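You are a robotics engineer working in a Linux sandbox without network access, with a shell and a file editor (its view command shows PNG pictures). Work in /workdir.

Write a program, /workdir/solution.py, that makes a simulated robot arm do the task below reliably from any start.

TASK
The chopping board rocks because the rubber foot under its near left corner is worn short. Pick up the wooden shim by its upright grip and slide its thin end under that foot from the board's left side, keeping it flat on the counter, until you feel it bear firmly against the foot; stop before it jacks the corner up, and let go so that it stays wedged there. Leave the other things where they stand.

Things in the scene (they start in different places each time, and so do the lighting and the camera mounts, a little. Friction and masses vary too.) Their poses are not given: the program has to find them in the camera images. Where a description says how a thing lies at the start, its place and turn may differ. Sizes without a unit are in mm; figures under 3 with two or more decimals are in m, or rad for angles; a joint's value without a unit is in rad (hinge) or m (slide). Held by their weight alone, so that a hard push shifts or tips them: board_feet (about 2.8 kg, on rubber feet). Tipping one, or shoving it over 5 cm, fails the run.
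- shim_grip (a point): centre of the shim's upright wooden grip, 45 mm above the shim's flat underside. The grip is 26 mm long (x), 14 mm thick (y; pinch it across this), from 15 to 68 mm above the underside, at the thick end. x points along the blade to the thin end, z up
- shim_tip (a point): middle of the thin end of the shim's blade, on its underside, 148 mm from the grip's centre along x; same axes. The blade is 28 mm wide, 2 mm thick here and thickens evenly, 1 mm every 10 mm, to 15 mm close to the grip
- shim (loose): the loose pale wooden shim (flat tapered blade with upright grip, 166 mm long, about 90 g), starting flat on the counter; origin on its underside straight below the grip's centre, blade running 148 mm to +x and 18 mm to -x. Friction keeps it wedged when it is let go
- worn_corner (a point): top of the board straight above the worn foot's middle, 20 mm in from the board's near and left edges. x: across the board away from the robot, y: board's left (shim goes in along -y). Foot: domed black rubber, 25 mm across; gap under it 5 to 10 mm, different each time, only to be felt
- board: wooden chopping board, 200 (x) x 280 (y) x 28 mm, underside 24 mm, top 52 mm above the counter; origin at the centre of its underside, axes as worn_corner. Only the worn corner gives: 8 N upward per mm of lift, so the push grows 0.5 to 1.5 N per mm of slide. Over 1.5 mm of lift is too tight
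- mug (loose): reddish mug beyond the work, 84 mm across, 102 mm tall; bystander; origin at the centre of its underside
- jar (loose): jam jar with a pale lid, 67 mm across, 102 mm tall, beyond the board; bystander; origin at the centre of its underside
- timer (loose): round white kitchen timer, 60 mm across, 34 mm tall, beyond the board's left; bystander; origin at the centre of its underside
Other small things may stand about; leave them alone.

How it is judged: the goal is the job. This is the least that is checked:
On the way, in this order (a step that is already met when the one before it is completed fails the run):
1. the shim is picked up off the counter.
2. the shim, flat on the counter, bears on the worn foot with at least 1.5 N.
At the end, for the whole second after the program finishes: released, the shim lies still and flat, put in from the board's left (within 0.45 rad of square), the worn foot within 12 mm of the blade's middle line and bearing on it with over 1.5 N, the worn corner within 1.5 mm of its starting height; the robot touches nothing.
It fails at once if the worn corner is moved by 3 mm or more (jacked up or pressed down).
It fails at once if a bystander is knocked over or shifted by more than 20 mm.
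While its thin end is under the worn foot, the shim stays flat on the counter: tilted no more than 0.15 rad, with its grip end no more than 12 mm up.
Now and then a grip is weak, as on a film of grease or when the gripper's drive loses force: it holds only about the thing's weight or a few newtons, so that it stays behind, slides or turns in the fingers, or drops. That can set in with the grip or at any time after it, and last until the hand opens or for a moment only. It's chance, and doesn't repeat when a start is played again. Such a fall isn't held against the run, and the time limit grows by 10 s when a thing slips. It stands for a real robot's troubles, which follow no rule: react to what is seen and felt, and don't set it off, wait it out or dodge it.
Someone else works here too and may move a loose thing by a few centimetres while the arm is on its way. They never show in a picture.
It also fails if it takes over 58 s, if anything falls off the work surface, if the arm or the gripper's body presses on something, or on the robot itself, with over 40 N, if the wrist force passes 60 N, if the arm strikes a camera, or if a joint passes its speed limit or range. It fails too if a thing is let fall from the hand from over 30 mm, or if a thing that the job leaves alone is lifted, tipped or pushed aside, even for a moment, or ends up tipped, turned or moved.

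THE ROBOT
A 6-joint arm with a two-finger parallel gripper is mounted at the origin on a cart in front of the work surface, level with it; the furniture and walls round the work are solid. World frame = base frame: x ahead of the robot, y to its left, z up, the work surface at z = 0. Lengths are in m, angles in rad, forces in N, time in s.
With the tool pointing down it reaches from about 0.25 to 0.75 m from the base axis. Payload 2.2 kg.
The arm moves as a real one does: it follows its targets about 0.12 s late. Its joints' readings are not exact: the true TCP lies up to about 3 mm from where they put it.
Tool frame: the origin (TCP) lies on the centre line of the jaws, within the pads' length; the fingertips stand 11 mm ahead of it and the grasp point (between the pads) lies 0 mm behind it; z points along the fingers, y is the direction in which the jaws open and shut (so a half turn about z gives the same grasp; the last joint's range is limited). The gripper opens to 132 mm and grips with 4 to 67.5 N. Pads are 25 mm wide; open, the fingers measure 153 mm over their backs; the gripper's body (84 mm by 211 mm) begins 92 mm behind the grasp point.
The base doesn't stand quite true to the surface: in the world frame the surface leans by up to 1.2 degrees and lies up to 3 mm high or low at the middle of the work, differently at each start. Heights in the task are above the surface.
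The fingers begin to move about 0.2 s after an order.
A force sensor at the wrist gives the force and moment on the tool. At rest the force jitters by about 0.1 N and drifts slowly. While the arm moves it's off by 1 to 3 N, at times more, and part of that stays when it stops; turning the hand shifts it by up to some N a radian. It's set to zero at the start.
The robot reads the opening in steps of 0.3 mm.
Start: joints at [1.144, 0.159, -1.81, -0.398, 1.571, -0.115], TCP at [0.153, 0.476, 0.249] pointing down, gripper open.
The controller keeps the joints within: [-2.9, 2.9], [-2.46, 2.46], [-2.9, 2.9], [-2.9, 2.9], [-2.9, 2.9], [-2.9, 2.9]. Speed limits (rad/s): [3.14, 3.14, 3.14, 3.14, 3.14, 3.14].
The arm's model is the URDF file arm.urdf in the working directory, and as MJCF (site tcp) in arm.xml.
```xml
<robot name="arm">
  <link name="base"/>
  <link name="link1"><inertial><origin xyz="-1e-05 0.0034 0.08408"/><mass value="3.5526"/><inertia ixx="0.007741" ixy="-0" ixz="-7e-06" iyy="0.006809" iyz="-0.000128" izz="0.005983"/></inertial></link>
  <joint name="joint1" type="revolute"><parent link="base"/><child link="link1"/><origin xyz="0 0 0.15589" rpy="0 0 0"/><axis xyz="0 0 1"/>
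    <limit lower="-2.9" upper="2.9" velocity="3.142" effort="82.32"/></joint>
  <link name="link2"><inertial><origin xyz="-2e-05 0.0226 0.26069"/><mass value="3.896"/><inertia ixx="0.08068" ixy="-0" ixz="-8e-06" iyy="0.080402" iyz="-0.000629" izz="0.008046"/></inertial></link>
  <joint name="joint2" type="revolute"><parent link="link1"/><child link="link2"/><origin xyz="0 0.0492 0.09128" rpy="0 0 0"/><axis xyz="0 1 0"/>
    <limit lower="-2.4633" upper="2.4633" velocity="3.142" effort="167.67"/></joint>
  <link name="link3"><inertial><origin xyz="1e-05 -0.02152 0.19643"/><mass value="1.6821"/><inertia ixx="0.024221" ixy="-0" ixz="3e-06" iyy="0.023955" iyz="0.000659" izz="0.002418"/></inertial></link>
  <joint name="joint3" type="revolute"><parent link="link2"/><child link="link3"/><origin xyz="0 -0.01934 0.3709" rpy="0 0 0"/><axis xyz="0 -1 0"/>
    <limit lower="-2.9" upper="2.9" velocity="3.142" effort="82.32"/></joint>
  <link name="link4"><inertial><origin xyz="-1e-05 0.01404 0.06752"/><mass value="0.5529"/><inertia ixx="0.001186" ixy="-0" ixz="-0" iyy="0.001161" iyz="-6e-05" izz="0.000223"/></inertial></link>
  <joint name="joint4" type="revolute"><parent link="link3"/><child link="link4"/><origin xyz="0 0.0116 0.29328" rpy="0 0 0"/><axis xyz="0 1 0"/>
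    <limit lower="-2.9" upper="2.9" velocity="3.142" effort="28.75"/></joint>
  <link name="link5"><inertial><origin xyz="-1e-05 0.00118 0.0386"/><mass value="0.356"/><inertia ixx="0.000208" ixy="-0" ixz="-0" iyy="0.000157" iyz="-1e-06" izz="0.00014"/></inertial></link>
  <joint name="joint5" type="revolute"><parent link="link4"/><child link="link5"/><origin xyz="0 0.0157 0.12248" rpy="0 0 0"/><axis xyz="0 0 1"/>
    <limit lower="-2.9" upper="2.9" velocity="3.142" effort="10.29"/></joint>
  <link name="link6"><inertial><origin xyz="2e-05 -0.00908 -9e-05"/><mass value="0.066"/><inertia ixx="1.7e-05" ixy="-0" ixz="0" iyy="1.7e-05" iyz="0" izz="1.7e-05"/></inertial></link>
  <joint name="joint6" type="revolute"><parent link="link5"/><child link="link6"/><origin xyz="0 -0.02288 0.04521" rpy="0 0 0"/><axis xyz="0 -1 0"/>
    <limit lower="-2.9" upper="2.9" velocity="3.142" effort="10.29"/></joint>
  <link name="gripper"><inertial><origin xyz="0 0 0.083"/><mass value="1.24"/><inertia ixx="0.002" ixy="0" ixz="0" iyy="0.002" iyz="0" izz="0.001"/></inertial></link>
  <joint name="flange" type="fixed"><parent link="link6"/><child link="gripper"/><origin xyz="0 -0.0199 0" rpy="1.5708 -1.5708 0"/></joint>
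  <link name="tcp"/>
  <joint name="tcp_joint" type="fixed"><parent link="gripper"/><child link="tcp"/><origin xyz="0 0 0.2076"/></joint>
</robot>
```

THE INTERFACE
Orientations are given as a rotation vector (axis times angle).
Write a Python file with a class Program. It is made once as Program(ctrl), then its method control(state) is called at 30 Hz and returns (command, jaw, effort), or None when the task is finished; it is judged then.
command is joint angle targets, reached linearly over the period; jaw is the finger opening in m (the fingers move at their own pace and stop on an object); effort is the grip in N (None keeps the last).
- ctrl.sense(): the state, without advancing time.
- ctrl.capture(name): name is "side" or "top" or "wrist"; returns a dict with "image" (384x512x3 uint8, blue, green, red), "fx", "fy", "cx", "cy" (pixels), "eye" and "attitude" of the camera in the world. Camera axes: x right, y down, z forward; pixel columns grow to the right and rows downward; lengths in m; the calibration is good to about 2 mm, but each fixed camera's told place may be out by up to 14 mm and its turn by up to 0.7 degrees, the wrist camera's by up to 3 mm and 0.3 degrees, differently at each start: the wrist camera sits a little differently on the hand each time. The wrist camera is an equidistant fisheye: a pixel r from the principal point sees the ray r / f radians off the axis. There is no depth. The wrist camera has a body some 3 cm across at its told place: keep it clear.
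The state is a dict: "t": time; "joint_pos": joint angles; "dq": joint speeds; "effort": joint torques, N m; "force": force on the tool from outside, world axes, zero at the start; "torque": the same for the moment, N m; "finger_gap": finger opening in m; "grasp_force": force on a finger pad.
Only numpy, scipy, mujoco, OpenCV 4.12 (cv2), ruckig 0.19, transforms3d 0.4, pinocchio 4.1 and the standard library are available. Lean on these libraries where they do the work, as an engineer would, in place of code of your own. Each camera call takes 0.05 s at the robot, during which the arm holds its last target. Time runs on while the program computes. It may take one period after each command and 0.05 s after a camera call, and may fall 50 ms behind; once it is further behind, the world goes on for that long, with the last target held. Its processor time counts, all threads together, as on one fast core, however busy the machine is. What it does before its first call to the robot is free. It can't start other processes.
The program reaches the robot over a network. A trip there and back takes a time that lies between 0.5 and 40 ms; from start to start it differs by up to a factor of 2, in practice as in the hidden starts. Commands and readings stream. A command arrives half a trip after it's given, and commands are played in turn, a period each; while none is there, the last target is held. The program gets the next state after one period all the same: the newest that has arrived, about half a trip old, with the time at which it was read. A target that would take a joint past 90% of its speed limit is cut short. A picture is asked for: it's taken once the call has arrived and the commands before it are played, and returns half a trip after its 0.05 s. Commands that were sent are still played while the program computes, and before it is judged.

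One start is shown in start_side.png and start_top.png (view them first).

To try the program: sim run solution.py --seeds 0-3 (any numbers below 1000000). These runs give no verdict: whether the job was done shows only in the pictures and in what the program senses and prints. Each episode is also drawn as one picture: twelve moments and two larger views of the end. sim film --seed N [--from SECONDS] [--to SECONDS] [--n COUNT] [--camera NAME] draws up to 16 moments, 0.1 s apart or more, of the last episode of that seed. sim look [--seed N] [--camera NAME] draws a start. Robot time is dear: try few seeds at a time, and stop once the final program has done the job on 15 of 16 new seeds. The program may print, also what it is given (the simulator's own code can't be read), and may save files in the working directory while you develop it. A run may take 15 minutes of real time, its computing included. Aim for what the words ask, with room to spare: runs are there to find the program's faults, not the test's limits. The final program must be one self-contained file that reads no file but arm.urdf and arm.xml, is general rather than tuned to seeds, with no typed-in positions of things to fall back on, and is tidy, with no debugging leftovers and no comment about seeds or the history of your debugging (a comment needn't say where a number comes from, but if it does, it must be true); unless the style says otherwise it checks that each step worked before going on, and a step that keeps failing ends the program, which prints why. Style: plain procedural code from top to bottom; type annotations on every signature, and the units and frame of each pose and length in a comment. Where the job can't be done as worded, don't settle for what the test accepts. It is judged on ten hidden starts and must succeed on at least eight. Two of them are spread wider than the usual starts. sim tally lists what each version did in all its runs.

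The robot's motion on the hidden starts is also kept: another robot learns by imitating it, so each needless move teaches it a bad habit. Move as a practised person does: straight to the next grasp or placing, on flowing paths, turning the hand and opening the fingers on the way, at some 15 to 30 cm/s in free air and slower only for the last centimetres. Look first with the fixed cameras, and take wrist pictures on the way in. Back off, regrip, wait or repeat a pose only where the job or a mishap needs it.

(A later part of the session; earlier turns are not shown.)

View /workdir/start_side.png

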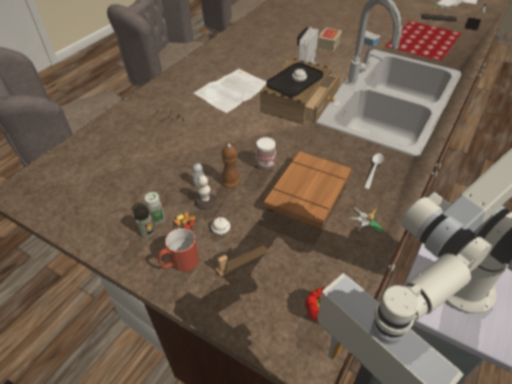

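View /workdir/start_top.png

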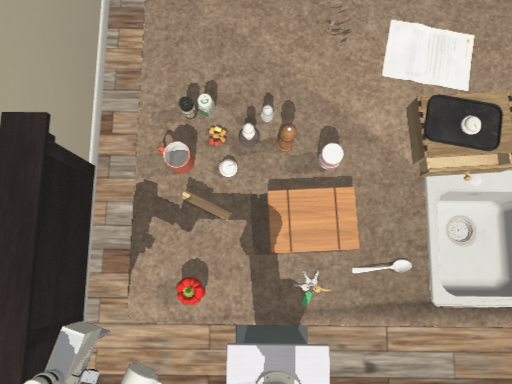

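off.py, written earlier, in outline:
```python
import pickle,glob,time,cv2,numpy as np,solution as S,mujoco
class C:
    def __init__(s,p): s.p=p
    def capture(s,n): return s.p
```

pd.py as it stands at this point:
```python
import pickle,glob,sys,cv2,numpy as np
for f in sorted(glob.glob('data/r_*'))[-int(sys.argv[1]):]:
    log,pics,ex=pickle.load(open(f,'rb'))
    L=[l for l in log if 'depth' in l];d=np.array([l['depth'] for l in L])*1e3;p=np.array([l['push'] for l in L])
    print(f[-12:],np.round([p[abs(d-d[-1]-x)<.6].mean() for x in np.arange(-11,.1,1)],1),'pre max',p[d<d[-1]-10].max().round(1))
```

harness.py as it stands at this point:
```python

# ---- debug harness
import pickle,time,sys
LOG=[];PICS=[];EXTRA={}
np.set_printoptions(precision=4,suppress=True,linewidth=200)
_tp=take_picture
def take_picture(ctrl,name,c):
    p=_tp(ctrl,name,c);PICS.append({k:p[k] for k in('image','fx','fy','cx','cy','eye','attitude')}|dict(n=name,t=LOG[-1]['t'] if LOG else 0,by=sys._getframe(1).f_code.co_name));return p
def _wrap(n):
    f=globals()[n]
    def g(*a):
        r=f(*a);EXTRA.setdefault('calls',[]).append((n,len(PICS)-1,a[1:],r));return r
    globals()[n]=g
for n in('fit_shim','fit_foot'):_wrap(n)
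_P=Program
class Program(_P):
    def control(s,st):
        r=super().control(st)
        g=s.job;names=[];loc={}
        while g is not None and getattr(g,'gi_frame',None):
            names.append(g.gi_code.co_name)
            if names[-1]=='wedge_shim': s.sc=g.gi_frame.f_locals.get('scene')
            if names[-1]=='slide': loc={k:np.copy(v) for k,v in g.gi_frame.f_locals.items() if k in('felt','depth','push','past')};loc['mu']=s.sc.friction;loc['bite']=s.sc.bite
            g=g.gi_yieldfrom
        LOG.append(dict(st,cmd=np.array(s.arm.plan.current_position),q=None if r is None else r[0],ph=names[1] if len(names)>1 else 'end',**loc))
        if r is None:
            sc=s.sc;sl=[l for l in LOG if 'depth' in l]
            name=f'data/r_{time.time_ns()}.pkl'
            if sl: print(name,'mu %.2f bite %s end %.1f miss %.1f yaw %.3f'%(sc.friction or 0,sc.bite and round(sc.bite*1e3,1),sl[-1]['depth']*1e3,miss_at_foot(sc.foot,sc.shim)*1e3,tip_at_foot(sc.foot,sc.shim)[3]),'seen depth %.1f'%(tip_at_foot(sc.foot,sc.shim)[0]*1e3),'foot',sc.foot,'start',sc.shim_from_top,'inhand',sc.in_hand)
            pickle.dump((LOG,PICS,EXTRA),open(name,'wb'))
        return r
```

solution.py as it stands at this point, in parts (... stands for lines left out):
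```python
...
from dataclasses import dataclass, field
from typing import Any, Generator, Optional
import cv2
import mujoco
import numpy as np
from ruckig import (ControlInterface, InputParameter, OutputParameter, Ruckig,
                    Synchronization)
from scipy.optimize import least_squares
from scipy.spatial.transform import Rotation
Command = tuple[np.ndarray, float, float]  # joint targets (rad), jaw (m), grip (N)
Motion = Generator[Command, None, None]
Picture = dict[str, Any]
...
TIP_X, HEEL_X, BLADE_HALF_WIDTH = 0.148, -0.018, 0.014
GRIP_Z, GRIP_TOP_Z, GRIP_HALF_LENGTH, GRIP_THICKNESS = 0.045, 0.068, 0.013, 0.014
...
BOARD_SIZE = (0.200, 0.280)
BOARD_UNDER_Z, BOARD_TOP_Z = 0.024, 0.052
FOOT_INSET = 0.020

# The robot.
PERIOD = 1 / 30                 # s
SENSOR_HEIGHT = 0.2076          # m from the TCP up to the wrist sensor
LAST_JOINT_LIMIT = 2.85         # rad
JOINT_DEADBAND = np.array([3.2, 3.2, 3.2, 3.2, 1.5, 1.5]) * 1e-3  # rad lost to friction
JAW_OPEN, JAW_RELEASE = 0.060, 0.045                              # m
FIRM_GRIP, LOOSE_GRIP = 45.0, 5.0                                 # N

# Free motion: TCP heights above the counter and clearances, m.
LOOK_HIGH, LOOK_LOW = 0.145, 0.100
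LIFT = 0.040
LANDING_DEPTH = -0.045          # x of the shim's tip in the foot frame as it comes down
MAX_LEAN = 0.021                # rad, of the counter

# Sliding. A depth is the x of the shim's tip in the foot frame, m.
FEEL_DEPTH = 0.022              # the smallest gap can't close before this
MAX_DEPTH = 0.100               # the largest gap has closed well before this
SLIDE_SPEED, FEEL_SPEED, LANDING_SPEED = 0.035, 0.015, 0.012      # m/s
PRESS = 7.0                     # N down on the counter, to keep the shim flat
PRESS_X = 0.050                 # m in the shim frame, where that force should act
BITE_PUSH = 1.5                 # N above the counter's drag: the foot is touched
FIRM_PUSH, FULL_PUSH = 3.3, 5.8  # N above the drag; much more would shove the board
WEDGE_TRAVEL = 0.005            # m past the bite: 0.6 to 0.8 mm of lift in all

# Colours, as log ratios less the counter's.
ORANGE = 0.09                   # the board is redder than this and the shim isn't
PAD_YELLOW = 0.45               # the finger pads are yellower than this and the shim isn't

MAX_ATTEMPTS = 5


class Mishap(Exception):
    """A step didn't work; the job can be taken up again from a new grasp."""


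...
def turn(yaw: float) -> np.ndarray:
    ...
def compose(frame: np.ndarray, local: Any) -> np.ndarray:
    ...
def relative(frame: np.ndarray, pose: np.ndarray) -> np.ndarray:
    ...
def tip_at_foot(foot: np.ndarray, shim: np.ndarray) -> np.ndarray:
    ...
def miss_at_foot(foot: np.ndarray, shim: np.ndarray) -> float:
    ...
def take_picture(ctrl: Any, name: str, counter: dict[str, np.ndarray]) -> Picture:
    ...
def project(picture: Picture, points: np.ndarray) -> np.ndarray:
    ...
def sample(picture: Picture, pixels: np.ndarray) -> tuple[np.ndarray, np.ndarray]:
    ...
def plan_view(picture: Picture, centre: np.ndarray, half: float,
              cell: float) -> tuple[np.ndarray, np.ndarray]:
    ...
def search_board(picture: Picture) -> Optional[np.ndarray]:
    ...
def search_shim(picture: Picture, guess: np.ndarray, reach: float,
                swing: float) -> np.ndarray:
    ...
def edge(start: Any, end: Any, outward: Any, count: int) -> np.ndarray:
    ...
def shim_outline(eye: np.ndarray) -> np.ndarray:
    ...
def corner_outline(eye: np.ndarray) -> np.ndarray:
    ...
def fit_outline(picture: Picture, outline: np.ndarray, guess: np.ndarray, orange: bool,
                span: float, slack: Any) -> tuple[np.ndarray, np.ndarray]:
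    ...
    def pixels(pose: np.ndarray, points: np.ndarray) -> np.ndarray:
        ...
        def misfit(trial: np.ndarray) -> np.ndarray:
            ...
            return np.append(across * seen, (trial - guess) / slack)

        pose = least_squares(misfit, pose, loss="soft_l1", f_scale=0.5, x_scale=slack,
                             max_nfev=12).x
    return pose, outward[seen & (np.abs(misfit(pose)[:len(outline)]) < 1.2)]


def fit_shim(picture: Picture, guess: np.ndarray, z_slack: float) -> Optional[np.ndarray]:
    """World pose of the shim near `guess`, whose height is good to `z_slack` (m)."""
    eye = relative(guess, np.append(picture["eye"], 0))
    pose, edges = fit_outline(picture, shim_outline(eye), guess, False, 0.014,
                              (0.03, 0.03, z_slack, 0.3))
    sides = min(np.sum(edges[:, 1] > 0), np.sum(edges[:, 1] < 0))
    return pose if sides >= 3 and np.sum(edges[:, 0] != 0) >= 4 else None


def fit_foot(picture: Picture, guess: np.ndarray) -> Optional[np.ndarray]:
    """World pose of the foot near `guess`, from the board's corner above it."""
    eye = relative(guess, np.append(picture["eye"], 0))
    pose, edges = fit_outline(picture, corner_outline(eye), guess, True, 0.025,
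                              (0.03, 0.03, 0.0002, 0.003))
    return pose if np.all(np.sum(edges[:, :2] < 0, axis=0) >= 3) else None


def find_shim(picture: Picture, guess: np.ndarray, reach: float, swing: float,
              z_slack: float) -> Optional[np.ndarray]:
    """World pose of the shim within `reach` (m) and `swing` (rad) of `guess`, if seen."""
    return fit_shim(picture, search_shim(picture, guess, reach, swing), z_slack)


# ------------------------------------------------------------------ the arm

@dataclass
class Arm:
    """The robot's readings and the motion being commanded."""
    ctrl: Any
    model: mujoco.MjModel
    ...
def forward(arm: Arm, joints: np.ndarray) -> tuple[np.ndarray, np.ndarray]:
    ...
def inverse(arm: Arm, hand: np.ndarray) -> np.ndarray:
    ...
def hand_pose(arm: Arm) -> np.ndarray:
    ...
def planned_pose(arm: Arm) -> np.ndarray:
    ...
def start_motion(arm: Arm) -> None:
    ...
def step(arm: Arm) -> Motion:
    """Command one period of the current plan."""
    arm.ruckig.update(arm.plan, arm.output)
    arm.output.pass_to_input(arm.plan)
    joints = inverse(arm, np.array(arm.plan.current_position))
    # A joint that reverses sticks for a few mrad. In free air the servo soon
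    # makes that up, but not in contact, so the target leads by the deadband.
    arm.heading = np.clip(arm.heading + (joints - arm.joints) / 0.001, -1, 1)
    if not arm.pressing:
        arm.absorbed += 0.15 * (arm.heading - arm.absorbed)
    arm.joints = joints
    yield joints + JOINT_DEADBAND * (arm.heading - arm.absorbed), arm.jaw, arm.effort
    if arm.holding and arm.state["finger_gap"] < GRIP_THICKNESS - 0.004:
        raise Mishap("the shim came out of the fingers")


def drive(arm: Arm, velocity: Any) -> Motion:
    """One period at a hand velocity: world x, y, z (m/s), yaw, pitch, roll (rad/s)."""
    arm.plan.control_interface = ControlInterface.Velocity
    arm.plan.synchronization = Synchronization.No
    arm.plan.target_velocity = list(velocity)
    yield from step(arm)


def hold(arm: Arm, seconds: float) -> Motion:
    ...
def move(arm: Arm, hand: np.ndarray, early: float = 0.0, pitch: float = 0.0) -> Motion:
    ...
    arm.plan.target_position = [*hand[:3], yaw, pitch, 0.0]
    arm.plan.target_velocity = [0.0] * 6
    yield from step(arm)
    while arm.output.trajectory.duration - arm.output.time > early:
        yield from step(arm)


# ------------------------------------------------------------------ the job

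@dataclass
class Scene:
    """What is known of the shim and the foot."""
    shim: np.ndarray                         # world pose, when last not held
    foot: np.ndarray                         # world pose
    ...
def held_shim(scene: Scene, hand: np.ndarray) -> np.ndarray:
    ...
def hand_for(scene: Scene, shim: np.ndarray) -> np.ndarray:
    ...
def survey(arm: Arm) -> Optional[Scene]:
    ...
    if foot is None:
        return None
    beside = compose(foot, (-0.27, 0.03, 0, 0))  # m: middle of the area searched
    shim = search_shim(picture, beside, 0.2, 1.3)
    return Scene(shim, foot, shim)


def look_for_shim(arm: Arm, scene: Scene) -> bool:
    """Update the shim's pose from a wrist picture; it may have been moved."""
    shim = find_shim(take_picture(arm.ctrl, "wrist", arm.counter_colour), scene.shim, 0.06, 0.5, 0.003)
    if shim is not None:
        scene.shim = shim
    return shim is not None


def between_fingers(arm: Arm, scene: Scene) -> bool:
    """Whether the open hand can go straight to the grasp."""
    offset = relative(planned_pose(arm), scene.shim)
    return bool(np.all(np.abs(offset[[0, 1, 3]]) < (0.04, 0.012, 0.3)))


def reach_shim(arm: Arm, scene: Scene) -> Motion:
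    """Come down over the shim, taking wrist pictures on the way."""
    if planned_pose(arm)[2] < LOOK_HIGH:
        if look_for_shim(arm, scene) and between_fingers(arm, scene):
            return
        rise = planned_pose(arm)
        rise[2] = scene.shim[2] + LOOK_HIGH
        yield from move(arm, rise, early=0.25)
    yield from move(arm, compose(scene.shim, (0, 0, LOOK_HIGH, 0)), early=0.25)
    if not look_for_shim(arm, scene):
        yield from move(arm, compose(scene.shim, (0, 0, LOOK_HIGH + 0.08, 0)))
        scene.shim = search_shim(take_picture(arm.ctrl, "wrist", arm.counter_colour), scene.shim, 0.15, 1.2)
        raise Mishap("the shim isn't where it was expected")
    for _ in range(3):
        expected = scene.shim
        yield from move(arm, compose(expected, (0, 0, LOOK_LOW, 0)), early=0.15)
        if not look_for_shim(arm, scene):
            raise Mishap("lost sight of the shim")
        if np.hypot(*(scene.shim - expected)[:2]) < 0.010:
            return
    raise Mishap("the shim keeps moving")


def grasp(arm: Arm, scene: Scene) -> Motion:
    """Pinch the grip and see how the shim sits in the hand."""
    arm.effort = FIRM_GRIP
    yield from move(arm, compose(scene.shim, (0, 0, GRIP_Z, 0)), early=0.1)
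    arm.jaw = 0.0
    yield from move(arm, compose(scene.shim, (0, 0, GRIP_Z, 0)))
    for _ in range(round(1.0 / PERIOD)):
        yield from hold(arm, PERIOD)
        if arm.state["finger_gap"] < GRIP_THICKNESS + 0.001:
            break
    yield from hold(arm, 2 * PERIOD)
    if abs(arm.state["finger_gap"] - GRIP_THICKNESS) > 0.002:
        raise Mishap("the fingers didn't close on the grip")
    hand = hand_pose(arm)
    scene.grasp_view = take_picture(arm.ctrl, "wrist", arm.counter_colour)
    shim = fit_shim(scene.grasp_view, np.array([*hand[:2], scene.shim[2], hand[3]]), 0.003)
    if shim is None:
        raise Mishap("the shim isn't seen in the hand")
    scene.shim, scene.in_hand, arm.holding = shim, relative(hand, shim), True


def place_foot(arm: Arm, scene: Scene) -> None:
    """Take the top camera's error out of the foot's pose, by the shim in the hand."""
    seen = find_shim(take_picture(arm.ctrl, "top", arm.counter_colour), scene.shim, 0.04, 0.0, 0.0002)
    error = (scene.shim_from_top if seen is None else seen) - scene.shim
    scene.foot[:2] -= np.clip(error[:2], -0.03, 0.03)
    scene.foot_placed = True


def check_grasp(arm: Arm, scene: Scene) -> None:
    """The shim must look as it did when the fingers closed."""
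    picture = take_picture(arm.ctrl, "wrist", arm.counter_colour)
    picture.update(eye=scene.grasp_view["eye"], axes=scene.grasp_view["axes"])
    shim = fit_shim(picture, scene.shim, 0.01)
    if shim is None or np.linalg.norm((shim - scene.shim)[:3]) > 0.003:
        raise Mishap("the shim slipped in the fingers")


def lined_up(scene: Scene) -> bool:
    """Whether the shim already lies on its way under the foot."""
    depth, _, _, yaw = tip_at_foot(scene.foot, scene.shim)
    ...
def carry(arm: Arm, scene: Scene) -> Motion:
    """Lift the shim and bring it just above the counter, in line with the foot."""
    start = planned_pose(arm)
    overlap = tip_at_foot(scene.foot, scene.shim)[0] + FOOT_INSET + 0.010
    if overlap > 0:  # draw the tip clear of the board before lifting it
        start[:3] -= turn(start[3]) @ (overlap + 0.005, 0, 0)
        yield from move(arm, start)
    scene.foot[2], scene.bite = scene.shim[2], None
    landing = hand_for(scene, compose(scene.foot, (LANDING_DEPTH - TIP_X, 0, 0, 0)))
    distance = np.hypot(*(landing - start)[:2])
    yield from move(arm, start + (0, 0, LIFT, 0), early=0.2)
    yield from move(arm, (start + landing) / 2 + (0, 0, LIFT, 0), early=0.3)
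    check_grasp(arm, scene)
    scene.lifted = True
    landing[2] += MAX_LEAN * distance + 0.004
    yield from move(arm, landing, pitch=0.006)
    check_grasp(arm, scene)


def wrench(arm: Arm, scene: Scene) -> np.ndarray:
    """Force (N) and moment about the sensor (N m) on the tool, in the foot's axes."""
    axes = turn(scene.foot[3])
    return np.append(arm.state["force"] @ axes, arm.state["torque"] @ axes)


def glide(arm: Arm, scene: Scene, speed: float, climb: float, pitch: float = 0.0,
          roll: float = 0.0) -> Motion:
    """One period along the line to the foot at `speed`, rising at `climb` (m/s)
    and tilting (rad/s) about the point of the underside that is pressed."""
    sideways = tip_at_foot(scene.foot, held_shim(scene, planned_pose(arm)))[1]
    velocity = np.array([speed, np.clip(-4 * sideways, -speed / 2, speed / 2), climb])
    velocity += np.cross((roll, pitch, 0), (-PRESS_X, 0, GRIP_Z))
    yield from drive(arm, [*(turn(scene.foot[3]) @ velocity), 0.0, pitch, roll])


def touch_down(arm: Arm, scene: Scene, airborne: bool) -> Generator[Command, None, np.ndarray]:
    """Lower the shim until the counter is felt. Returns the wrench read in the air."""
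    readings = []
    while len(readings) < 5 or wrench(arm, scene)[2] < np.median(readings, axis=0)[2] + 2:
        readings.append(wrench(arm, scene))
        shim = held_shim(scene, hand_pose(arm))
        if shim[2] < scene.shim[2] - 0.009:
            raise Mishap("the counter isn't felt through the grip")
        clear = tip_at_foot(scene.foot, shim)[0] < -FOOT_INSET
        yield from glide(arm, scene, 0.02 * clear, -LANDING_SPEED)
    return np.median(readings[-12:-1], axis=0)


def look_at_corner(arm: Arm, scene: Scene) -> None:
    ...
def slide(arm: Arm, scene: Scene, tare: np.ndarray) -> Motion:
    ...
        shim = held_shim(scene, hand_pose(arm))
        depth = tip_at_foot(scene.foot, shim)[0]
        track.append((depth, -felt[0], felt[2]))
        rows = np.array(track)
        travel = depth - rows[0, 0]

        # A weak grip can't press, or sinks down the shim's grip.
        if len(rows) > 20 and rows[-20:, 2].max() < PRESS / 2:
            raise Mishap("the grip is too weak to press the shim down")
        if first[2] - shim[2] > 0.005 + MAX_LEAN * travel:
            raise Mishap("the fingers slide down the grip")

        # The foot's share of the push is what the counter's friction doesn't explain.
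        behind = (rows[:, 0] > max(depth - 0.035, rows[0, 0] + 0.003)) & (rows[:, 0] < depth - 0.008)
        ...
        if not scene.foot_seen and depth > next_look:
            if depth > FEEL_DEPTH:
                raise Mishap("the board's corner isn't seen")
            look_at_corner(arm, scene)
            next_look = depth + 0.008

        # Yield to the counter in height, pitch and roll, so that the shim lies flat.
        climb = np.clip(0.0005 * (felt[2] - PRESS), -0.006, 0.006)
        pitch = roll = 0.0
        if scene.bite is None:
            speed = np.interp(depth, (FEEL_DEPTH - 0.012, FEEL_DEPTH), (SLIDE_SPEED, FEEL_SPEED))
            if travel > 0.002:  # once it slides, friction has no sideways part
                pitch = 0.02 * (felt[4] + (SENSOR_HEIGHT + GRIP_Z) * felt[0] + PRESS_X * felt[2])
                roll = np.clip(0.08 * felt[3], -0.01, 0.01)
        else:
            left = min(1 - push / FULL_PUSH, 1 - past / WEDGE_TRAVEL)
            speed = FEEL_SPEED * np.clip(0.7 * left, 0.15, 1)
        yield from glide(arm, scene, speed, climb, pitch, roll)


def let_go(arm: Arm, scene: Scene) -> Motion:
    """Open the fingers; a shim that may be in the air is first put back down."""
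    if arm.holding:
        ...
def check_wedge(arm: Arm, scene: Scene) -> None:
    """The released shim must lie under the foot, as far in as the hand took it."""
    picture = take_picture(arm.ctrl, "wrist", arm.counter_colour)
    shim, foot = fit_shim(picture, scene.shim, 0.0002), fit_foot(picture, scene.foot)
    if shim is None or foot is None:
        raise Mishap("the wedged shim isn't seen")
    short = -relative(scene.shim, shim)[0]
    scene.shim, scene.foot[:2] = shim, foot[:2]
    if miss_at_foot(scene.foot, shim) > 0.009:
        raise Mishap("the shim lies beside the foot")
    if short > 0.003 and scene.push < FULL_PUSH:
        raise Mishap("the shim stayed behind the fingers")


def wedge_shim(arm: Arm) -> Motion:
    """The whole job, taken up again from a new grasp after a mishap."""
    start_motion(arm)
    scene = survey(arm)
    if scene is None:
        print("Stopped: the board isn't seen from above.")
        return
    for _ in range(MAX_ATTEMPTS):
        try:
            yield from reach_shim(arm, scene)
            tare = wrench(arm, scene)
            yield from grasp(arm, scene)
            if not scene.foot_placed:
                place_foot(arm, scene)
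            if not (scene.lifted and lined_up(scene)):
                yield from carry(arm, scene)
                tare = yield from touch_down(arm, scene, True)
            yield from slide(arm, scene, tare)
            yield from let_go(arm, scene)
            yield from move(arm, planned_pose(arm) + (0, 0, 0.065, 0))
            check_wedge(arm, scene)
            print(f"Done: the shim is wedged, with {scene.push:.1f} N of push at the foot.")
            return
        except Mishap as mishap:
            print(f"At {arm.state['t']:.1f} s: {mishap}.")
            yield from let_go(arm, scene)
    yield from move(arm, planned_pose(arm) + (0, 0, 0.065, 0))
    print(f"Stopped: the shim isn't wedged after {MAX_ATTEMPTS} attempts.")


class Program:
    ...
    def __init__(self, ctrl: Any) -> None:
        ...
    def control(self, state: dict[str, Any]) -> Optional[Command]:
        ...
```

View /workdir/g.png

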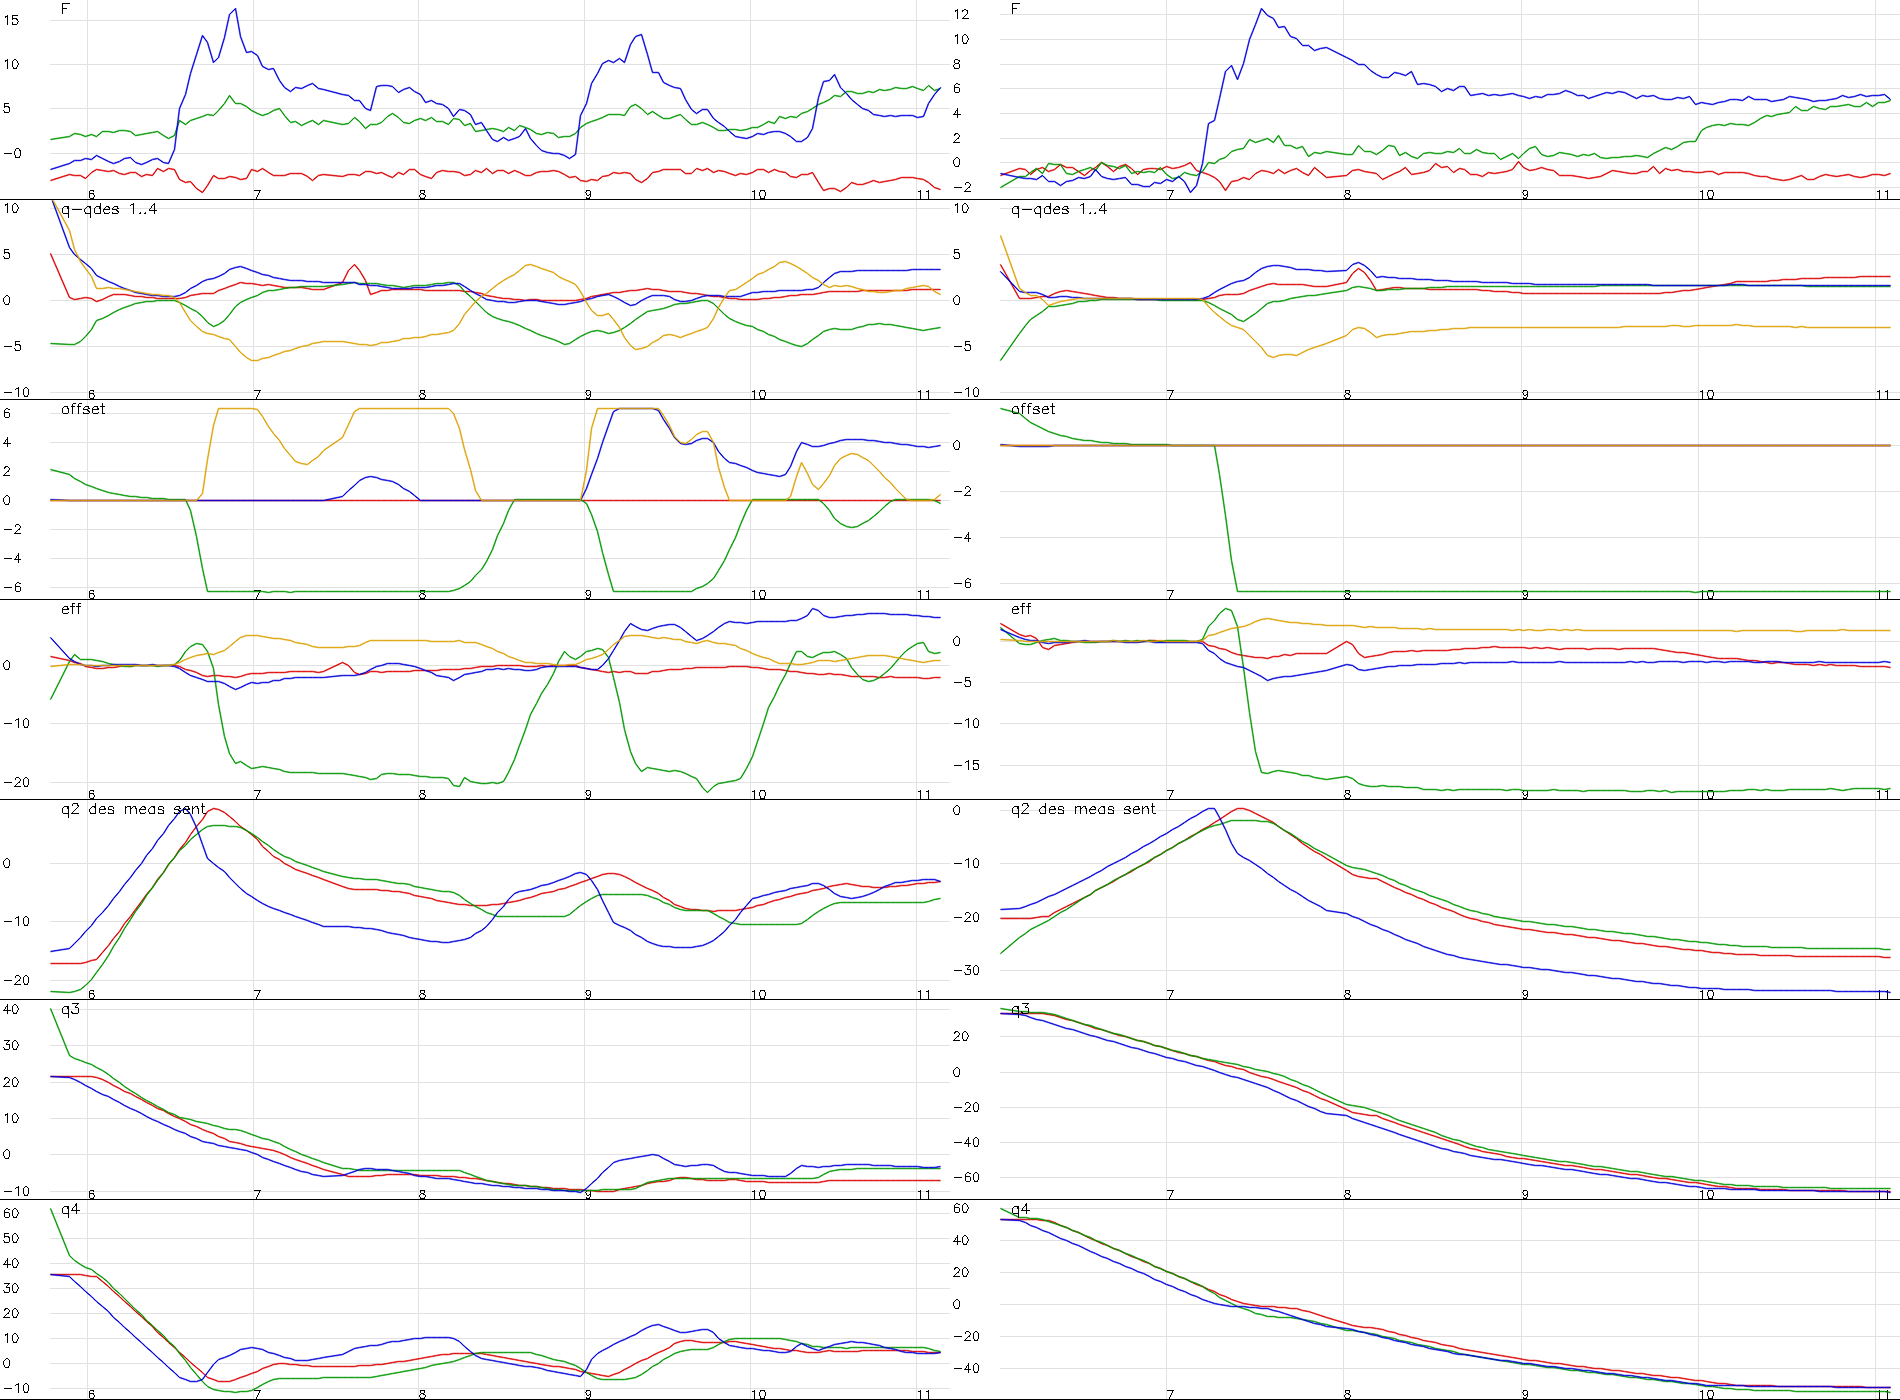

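```bash
cd /workdir; python3 - <<'E'
s=open('solution.py').read()
def rep(a,b,n=1):
    global s
    assert s.count(a)>=1,a
    s=s.replace(a,b)
def block(a,b,new):
    global s
    i=s.index(a);j=s.index(b,i);s=s[:i]+new+s[j:]
rep("[3.2, 3.2, 3.2, 3.2, 1.5, 1.5]","[3.2, 3.9, 3.2, 3.2, 1.5, 1.5]")
rep("= 45.0, 5.0","= 35.0, 5.0")
rep("0.035, 0.015, 0.012      # m/s","0.040, 0.018, 0.012      # m/s")
rep("PRESS = 7.0                     # N down on the counter, to keep the shim flat","PRESS = (7.0, 9.5)              # N down on the counter, to keep the shim flat")
rep("/ 0.001, -1, 1)","/ 0.0007, -1, 1)")
block("def fit_shim","def fit_foot",'''def fit_shim(picture: Picture, guess: np.ndarray, foot: np.ndarray, z_slack: float,
             yaw_slack: float) -> Optional[np.ndarray]:
    """World pose of the shim near `guess`, whose height and yaw are good to
    `z_slack` (m) and `yaw_slack` (rad). `foot` tells what the board hides."""
    outline = shim_outline(relative(guess, np.append(picture["eye"], 0)))
    at_foot = relative(foot, guess)
    points = at_foot[:3] + outline[:, :3] @ turn(at_foot[3]).T  # m, foot frame
    outline = outline[np.any(points[:, :2] < -FOOT_INSET - 0.010, axis=1)]
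    if outline[:, 0].max(initial=0) < TIP_X:  # without the tip its length gives no height
        z_slack = FIXED
    if len(outline) < 10:
        return None
    pose, edges = fit_outline(picture, outline, guess, False, 0.014,
                              (0.03, 0.03, z_slack, yaw_slack))
    sides = min(np.sum(edges[:, 1] > 0), np.sum(edges[:, 1] < 0))
    enough = sides >= np.sum(outline[:, 0] > 0.025) // 8 and np.sum(edges[:, 0] != 0) >= 4
    return pose if enough else None


''')
rep("(0.03, 0.03, 0.0002, 0.003)","(0.03, 0.03, FIXED, 0.003)")
rep("MAX_ATTEMPTS = 5","FIXED = 0.0002                  # m of slack in a fit: as good as known\nMAX_ATTEMPTS = 5")
block("def find_shim","# ------------------------------------------------------------------ the arm","")
block("def move(","# ------------------------------------------------------------------ the job",'''def aim(arm: Arm, hand: np.ndarray, velocity: Any = (0, 0, 0), pitch: float = 0.0) -> None:
    """Plan to pass a hand pose (world; m, rad) at a world `velocity` (m/s).
    The yaw is kept within the last joint's range."""
    shoulder_offset = 0.057  # m, of the TCP from the first joint's plane
    base_angle = np.arctan2(hand[1], hand[0]) - np.arcsin(shoulder_offset / np.hypot(*hand[:2]))
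    yaw = np.clip(hand[3], base_angle - LAST_JOINT_LIMIT, base_angle + LAST_JOINT_LIMIT)
    arm.plan.control_interface = ControlInterface.Position
    arm.plan.per_dof_synchronization = [Synchronization.Time] * 6
    arm.plan.target_position = [*hand[:3], yaw, pitch, 0.0]
    arm.plan.target_velocity = [*velocity, 0.0, 0.0, 0.0]


def follow(arm: Arm, early: float = 0.0) -> Motion:
    """Follow the plan until `early` (s) before its end, so that the next blends in."""
    yield from step(arm)
    while arm.output.trajectory.duration - arm.output.time > early:
        yield from step(arm)


def move(arm: Arm, hand: np.ndarray, velocity: Any = (0, 0, 0), early: float = 0.0) -> Motion:
    """Aim at a hand pose (world; m, rad) and follow that plan."""
    aim(arm, hand, velocity)
    yield from follow(arm, early)


''')
rep("    arm.plan.synchronization = Synchronization.No\n","    arm.plan.per_dof_synchronization = [Synchronization.No] * 6\n")
rep('''    shim = find_shim(take_picture(arm.ctrl, "wrist", arm.counter_colour), scene.shim, 0.06, 0.5, 0.003)
''','''    picture = take_picture(arm.ctrl, "wrist", arm.counter_colour)
    rough = search_shim(picture, scene.shim, 0.06, 0.5)
    shim = fit_shim(picture, rough, scene.foot, 0.003, 0.1)
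''')
block("def reach_shim","def check_grasp",'''def reach_shim(arm: Arm, scene: Scene) -> Motion:
    """Come down over the shim, taking wrist pictures on the way."""
    if planned_pose(arm)[2] < LOOK_HIGH - 0.01:
        if look_for_shim(arm, scene) and between_fingers(arm, scene):
            return
        rise = planned_pose(arm)
        rise[2] = scene.shim[2] + LOOK_HIGH
        yield from move(arm, rise, early=0.25)
        arm.jaw = JAW_OPEN
        yield from move(arm, compose(scene.shim, (0, 0, LOOK_HIGH, 0)))
    else:
        yield from move(arm, compose(scene.shim, (0, 0, LOOK_HIGH, 0)), (0, 0, -0.1), early=0.25)
    if not look_for_shim(arm, scene):
        yield from move(arm, compose(scene.shim, (0, 0, LOOK_HIGH + 0.08, 0)))
        picture = take_picture(arm.ctrl, "wrist", arm.counter_colour)
        scene.shim = search_shim(picture, scene.shim, 0.15, 1.2)
        raise Mishap("the shim isn't where it was expected")
    expected = scene.shim
    yield from move(arm, compose(expected, (0, 0, LOOK_LOW, 0)), (0, 0, -0.12), early=PERIOD)
    if not look_for_shim(arm, scene):
        raise Mishap("lost sight of the shim")
    if np.hypot(*(scene.shim - expected)[:2]) > 0.010:  # moved: get over it before going down
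        yield from move(arm, compose(scene.shim, (0, 0, LOOK_LOW - 0.01, 0)), early=0.15)


def place_foot(arm: Arm, scene: Scene) -> None:
    """Take the top camera's error out of the foot's pose, by where that camera
    sees the shim, whose true pose the wrist camera has just given."""
    picture = take_picture(arm.ctrl, "top", arm.counter_colour)
    seen = fit_shim(picture, search_shim(picture, scene.shim, 0.04, 0.0), scene.foot, FIXED, 0.1)
    error = (scene.shim_from_top if seen is None else seen) - scene.shim
    scene.foot[:2] -= np.clip(error[:2], -0.03, 0.03)
    scene.foot_placed = True


def grasp(arm: Arm, scene: Scene) -> Motion:
    """Pinch the grip and see how the shim sits in the hand."""
    yield from move(arm, compose(scene.shim, (0, 0, GRIP_Z, 0)), early=0.15)
    arm.jaw, arm.effort = 0.0, FIRM_GRIP
    yield from follow(arm)
    if not scene.foot_placed:
        place_foot(arm, scene)
    for _ in range(round(1.0 / PERIOD)):
        yield from hold(arm, PERIOD)
        if arm.state["finger_gap"] < GRIP_THICKNESS + 0.001:
            break
    yield from hold(arm, PERIOD)
    if abs(arm.state["finger_gap"] - GRIP_THICKNESS) > 0.002:
        raise Mishap("the fingers didn't close on the grip")
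    hand = hand_pose(arm)
    scene.grasp_view = take_picture(arm.ctrl, "wrist", arm.counter_colour)
    guess = np.array([*hand[:2], scene.shim[2], hand[3]])
    shim = fit_shim(scene.grasp_view, guess, scene.foot, 0.003, 0.01)
    if shim is None:
        raise Mishap("the shim isn't seen in the hand")
    scene.shim, scene.in_hand, arm.holding = shim, relative(hand, shim), True


''')
rep("fit_shim(picture, scene.shim, 0.01)","fit_shim(picture, scene.shim, scene.foot, 0.01, 0.1)")
block("    yield from move(arm, start + (0, 0, LIFT, 0), early=0.2)","def wrench",'''    landing[2] += MAX_LEAN * distance + 0.004

    aim(arm, start + (0, 0, LIFT, 0))
    for _ in range(5):  # clear the counter before moving across it
        yield from step(arm)
    aim(arm, np.array([*landing[:2], start[2] + LIFT, landing[3]]))
    arm.plan.per_dof_synchronization = [
        Synchronization.No if axis == 2 else Synchronization.Time for axis in range(6)]
    while planned_pose(arm)[2] < start[2] + LIFT - 0.002:
        yield from step(arm)
    yield from follow(arm, early=0.4)
    check_grasp(arm, scene)
    scene.lifted = True

    aim(arm, landing, (0, 0, -LANDING_SPEED), pitch=0.005)
    yield from follow(arm)
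    check_grasp(arm, scene)


''')
rep("    sideways = tip_at_foot(scene.foot, held_shim(scene, planned_pose(arm)))[1]\n    velocity = np.array([speed, np.clip(-4 * sideways,","    miss = relative(held_shim(scene, planned_pose(arm)), scene.foot)[1]\n    velocity = np.array([speed, np.clip(4 * miss,")
rep("scene: Scene, airborne: bool)","scene: Scene)");rep("touch_down(arm, scene, True)","touch_down(arm, scene)")
rep("< PRESS / 2:","< PRESS[0] / 2:")
rep("        climb = np.clip(0.0005 * (felt[2] - PRESS), -0.006, 0.006)\n","        surplus = felt[2] - np.clip(felt[2], *PRESS)\n        climb = min(surplus * (0.0005 if surplus > 0 else 0.0008), 0.006)\n")
rep("np.clip(0.7 * left, 0.15, 1)","np.clip(0.6 * left, 0.16, 1)")
rep("shim, foot = fit_shim(picture, scene.shim, 0.0002), fit_foot(picture, scene.foot)","shim = fit_shim(picture, scene.shim, scene.foot, FIXED, 0.03)\n    foot = fit_foot(picture, scene.foot)")
rep("""            if not scene.foot_placed:
                place_foot(arm, scene)
            if not (scene""","            if not (scene")
open('solution.py','w').write(s)
E
cat > liftprobe.py <<'E'

_ws=wedge_shim
def wedge_shim(arm):
    snap=lambda:[dict(arm.ctrl.capture(n)) for n in('side','top')*3]
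    EXTRA['before']=snap();home=hand_pose(arm)
    g=_ws(arm)
    for c in g:
        scene=g.gi_frame.f_locals.get('scene');arm.inner=g
        yield c
    yield from move(arm,planned_pose(arm)+(0,0,.12,0),early=.3)
    yield from move(arm,home);yield from hold(arm,.5)
    EXTRA['after']=snap();EXTRA['foot']=scene.foot
E
sed -i 's/g=s.job;names/g=getattr(s.arm,"inner",s.job);names/' harness.py
cat > lift.py <<'E'
import pickle,glob,sys,cv2,numpy as np,solution as S
from scipy.optimize import least_squares
from scipy.ndimage import map_coordinates
from off import C
for f in sorted(glob.glob('data/r_*'))[-int(sys.argv[1]):]:
    log,pics,ex=pickle.load(open(f,'rb'));V=[]
    for k in(0,1):
        p=S.take_picture(C(ex['before'][k]),'top',{})
        foot=S.search_board(p)
        A,B=(cv2.GaussianBlur(np.mean([c['image'][...,2] for c in ex[w][k::2]],0),(0,0),.9) for w in('before','after'))
        if foot is None: foot=ex['foot']
        V.append((p,foot,A,B))
    x,y=np.meshgrid(np.arange(-.018,.262,.002),np.arange(-.016,.178,.002));x=x.ravel();y=y.ravel()
    def res(a):
        r=[]
        for p,foot,A,B in V:
            w=lambda P:S.project(p,foot[:3]+P@S.turn(foot[3]).T)[:,::-1].T
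            P=np.c_[x,y,0*x+.052];Q=P+1e-3*np.c_[a[0]-a[2]*y/.2,a[1]+a[2]*x/.2,a[3]*(1-x/.24-y/.16)]
            r.append(map_coordinates(B,w(Q),order=3)-map_coordinates(A,w(P),order=3))
        return np.concatenate(r)
    print(f[-12:],'dx dy turn lift (mm)',least_squares(res,np.zeros(4),loss='cauchy',f_scale=1.,diff_step=None,x_scale=1.).x.round(2))
E
cat solution.py liftprobe.py harness.py > dbg.py; sim run dbg.py --seeds 1,4,5,6 || sim run dbg.py --seeds 4-7; python3 pr.py 4; python3 pd.py 4; python3 lift.py 4
```

View /workdir/g.png

```text
seed 1: ran (16.42 s)
  peaks (forces smoothed over 0.04 s; joint_speed as a share of its limit): {'wrist_N': 14.13, 'joint_speed': 0.48}
  printed:
    Done: the shim is wedged, with 4.1 N of push at the foot.
    data/r_1799218144361535408.pkl mu 0.22 bite 50.6 end 55.6 miss 1.4 yaw 0.006 seen depth 56.9 foot [ 0.4329 -0.0217  0.0037 -1.3961] start [ 0.5535  0.3505  0.     -1.5461] inhand [ 0.0005  0.0022 -0.0466  0.0043]
seed 4: ran (17.3 s)
  peaks (forces smoothed over 0.04 s; joint_speed as a share of its limit): {'wrist_N': 11.16, 'joint_speed': 0.52}
  printed:
    Done: the shim is wedged, with 4.5 N of push at the foot.
    data/r_1799218147989198183.pkl mu 0.26 bite 64.9 end 69.8 miss 2.4 yaw 0.004 seen depth 71.3 foot [ 0.5518  0.0023  0.0007 -1.7467] start [ 0.4627  0.3921  0.     -1.2467] inhand [ 0.0004  0.0001 -0.0464  0.0015]
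seed 5: ran (17.41 s)
  peaks (forces smoothed over 0.04 s; joint_speed as a share of its limit): {'wrist_N': 15.41, 'joint_speed': 0.56}
  printed:
    At 9.1 s: the grip is too weak to press the shim down.
    Done: the shim is wedged, with 4.3 N of push at the foot.
    data/r_1799218153592673751.pkl mu 0.27 bite 35.8 end 40.8 miss 2.8 yaw 0.008 seen depth 42.1 foot [ 0.5383  0.0708 -0.0002 -1.6643] start [ 0.4205  0.3989  0.     -2.0643] inhand [-0.001  -0.0007 -0.0458  0.0044]
seed 6: ran (17.84 s)
  peaks (forces smoothed over 0.04 s; joint_speed as a share of its limit): {'wrist_N': 10.39, 'joint_speed': 0.42}
  printed:
    Done: the shim is wedged, with 3.9 N of push at the foot.
    data/r_1799218148603193782.pkl mu 0.22 bite 86.1 end 91.0 miss 1.9 yaw 0.001 seen depth 91.4 foot [ 0.4312  0.0342  0.01   -1.6142] start [ 0.5648  0.272   0.     -1.4142] inhand [-0.0009 -0.0009 -0.0469  0.0047]
seed 1 drawn, picture: /workdir/pics/film_12_1.png
seed 4 drawn, picture: /workdir/pics/film_12_4.png
seed 5 drawn, picture: /workdir/pics/film_12_5.png
seed 6 drawn, picture: /workdir/pics/film_12_6.png
4 run
61535408.pkl [-0.  -0.2 -0.2 -0.   0.7  1.3  1.5  1.9  2.4  3.1  3.7  4.1] pre max 0.6
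89198183.pkl [-0.5 -0.5 -0.5 -0.3  0.3  1.   1.6  2.2  2.5  2.9  3.6  4.2] pre max 0.9
03193782.pkl [-0.3 -0.3 -0.1  0.2  0.8  1.2  1.7  2.1  2.5  2.9  3.5  3.9] pre max 0.5
92673751.pkl [-0.1 -0.2 -0.2 -0.2  0.2  0.1  1.5  1.8  2.3  2.9  3.5  4. ] pre max 0.5
61535408.pkl dx dy turn lift (mm) [ 0.06  0.13 -0.03  0.6 ]
89198183.pkl dx dy turn lift (mm) [ 0.07  0.11 -0.03  0.55]
03193782.pkl dx dy turn lift (mm) [0.09 0.12 0.02 0.74]
92673751.pkl dx dy turn lift (mm) [0.08 0.05 0.04 0.4 ]
```

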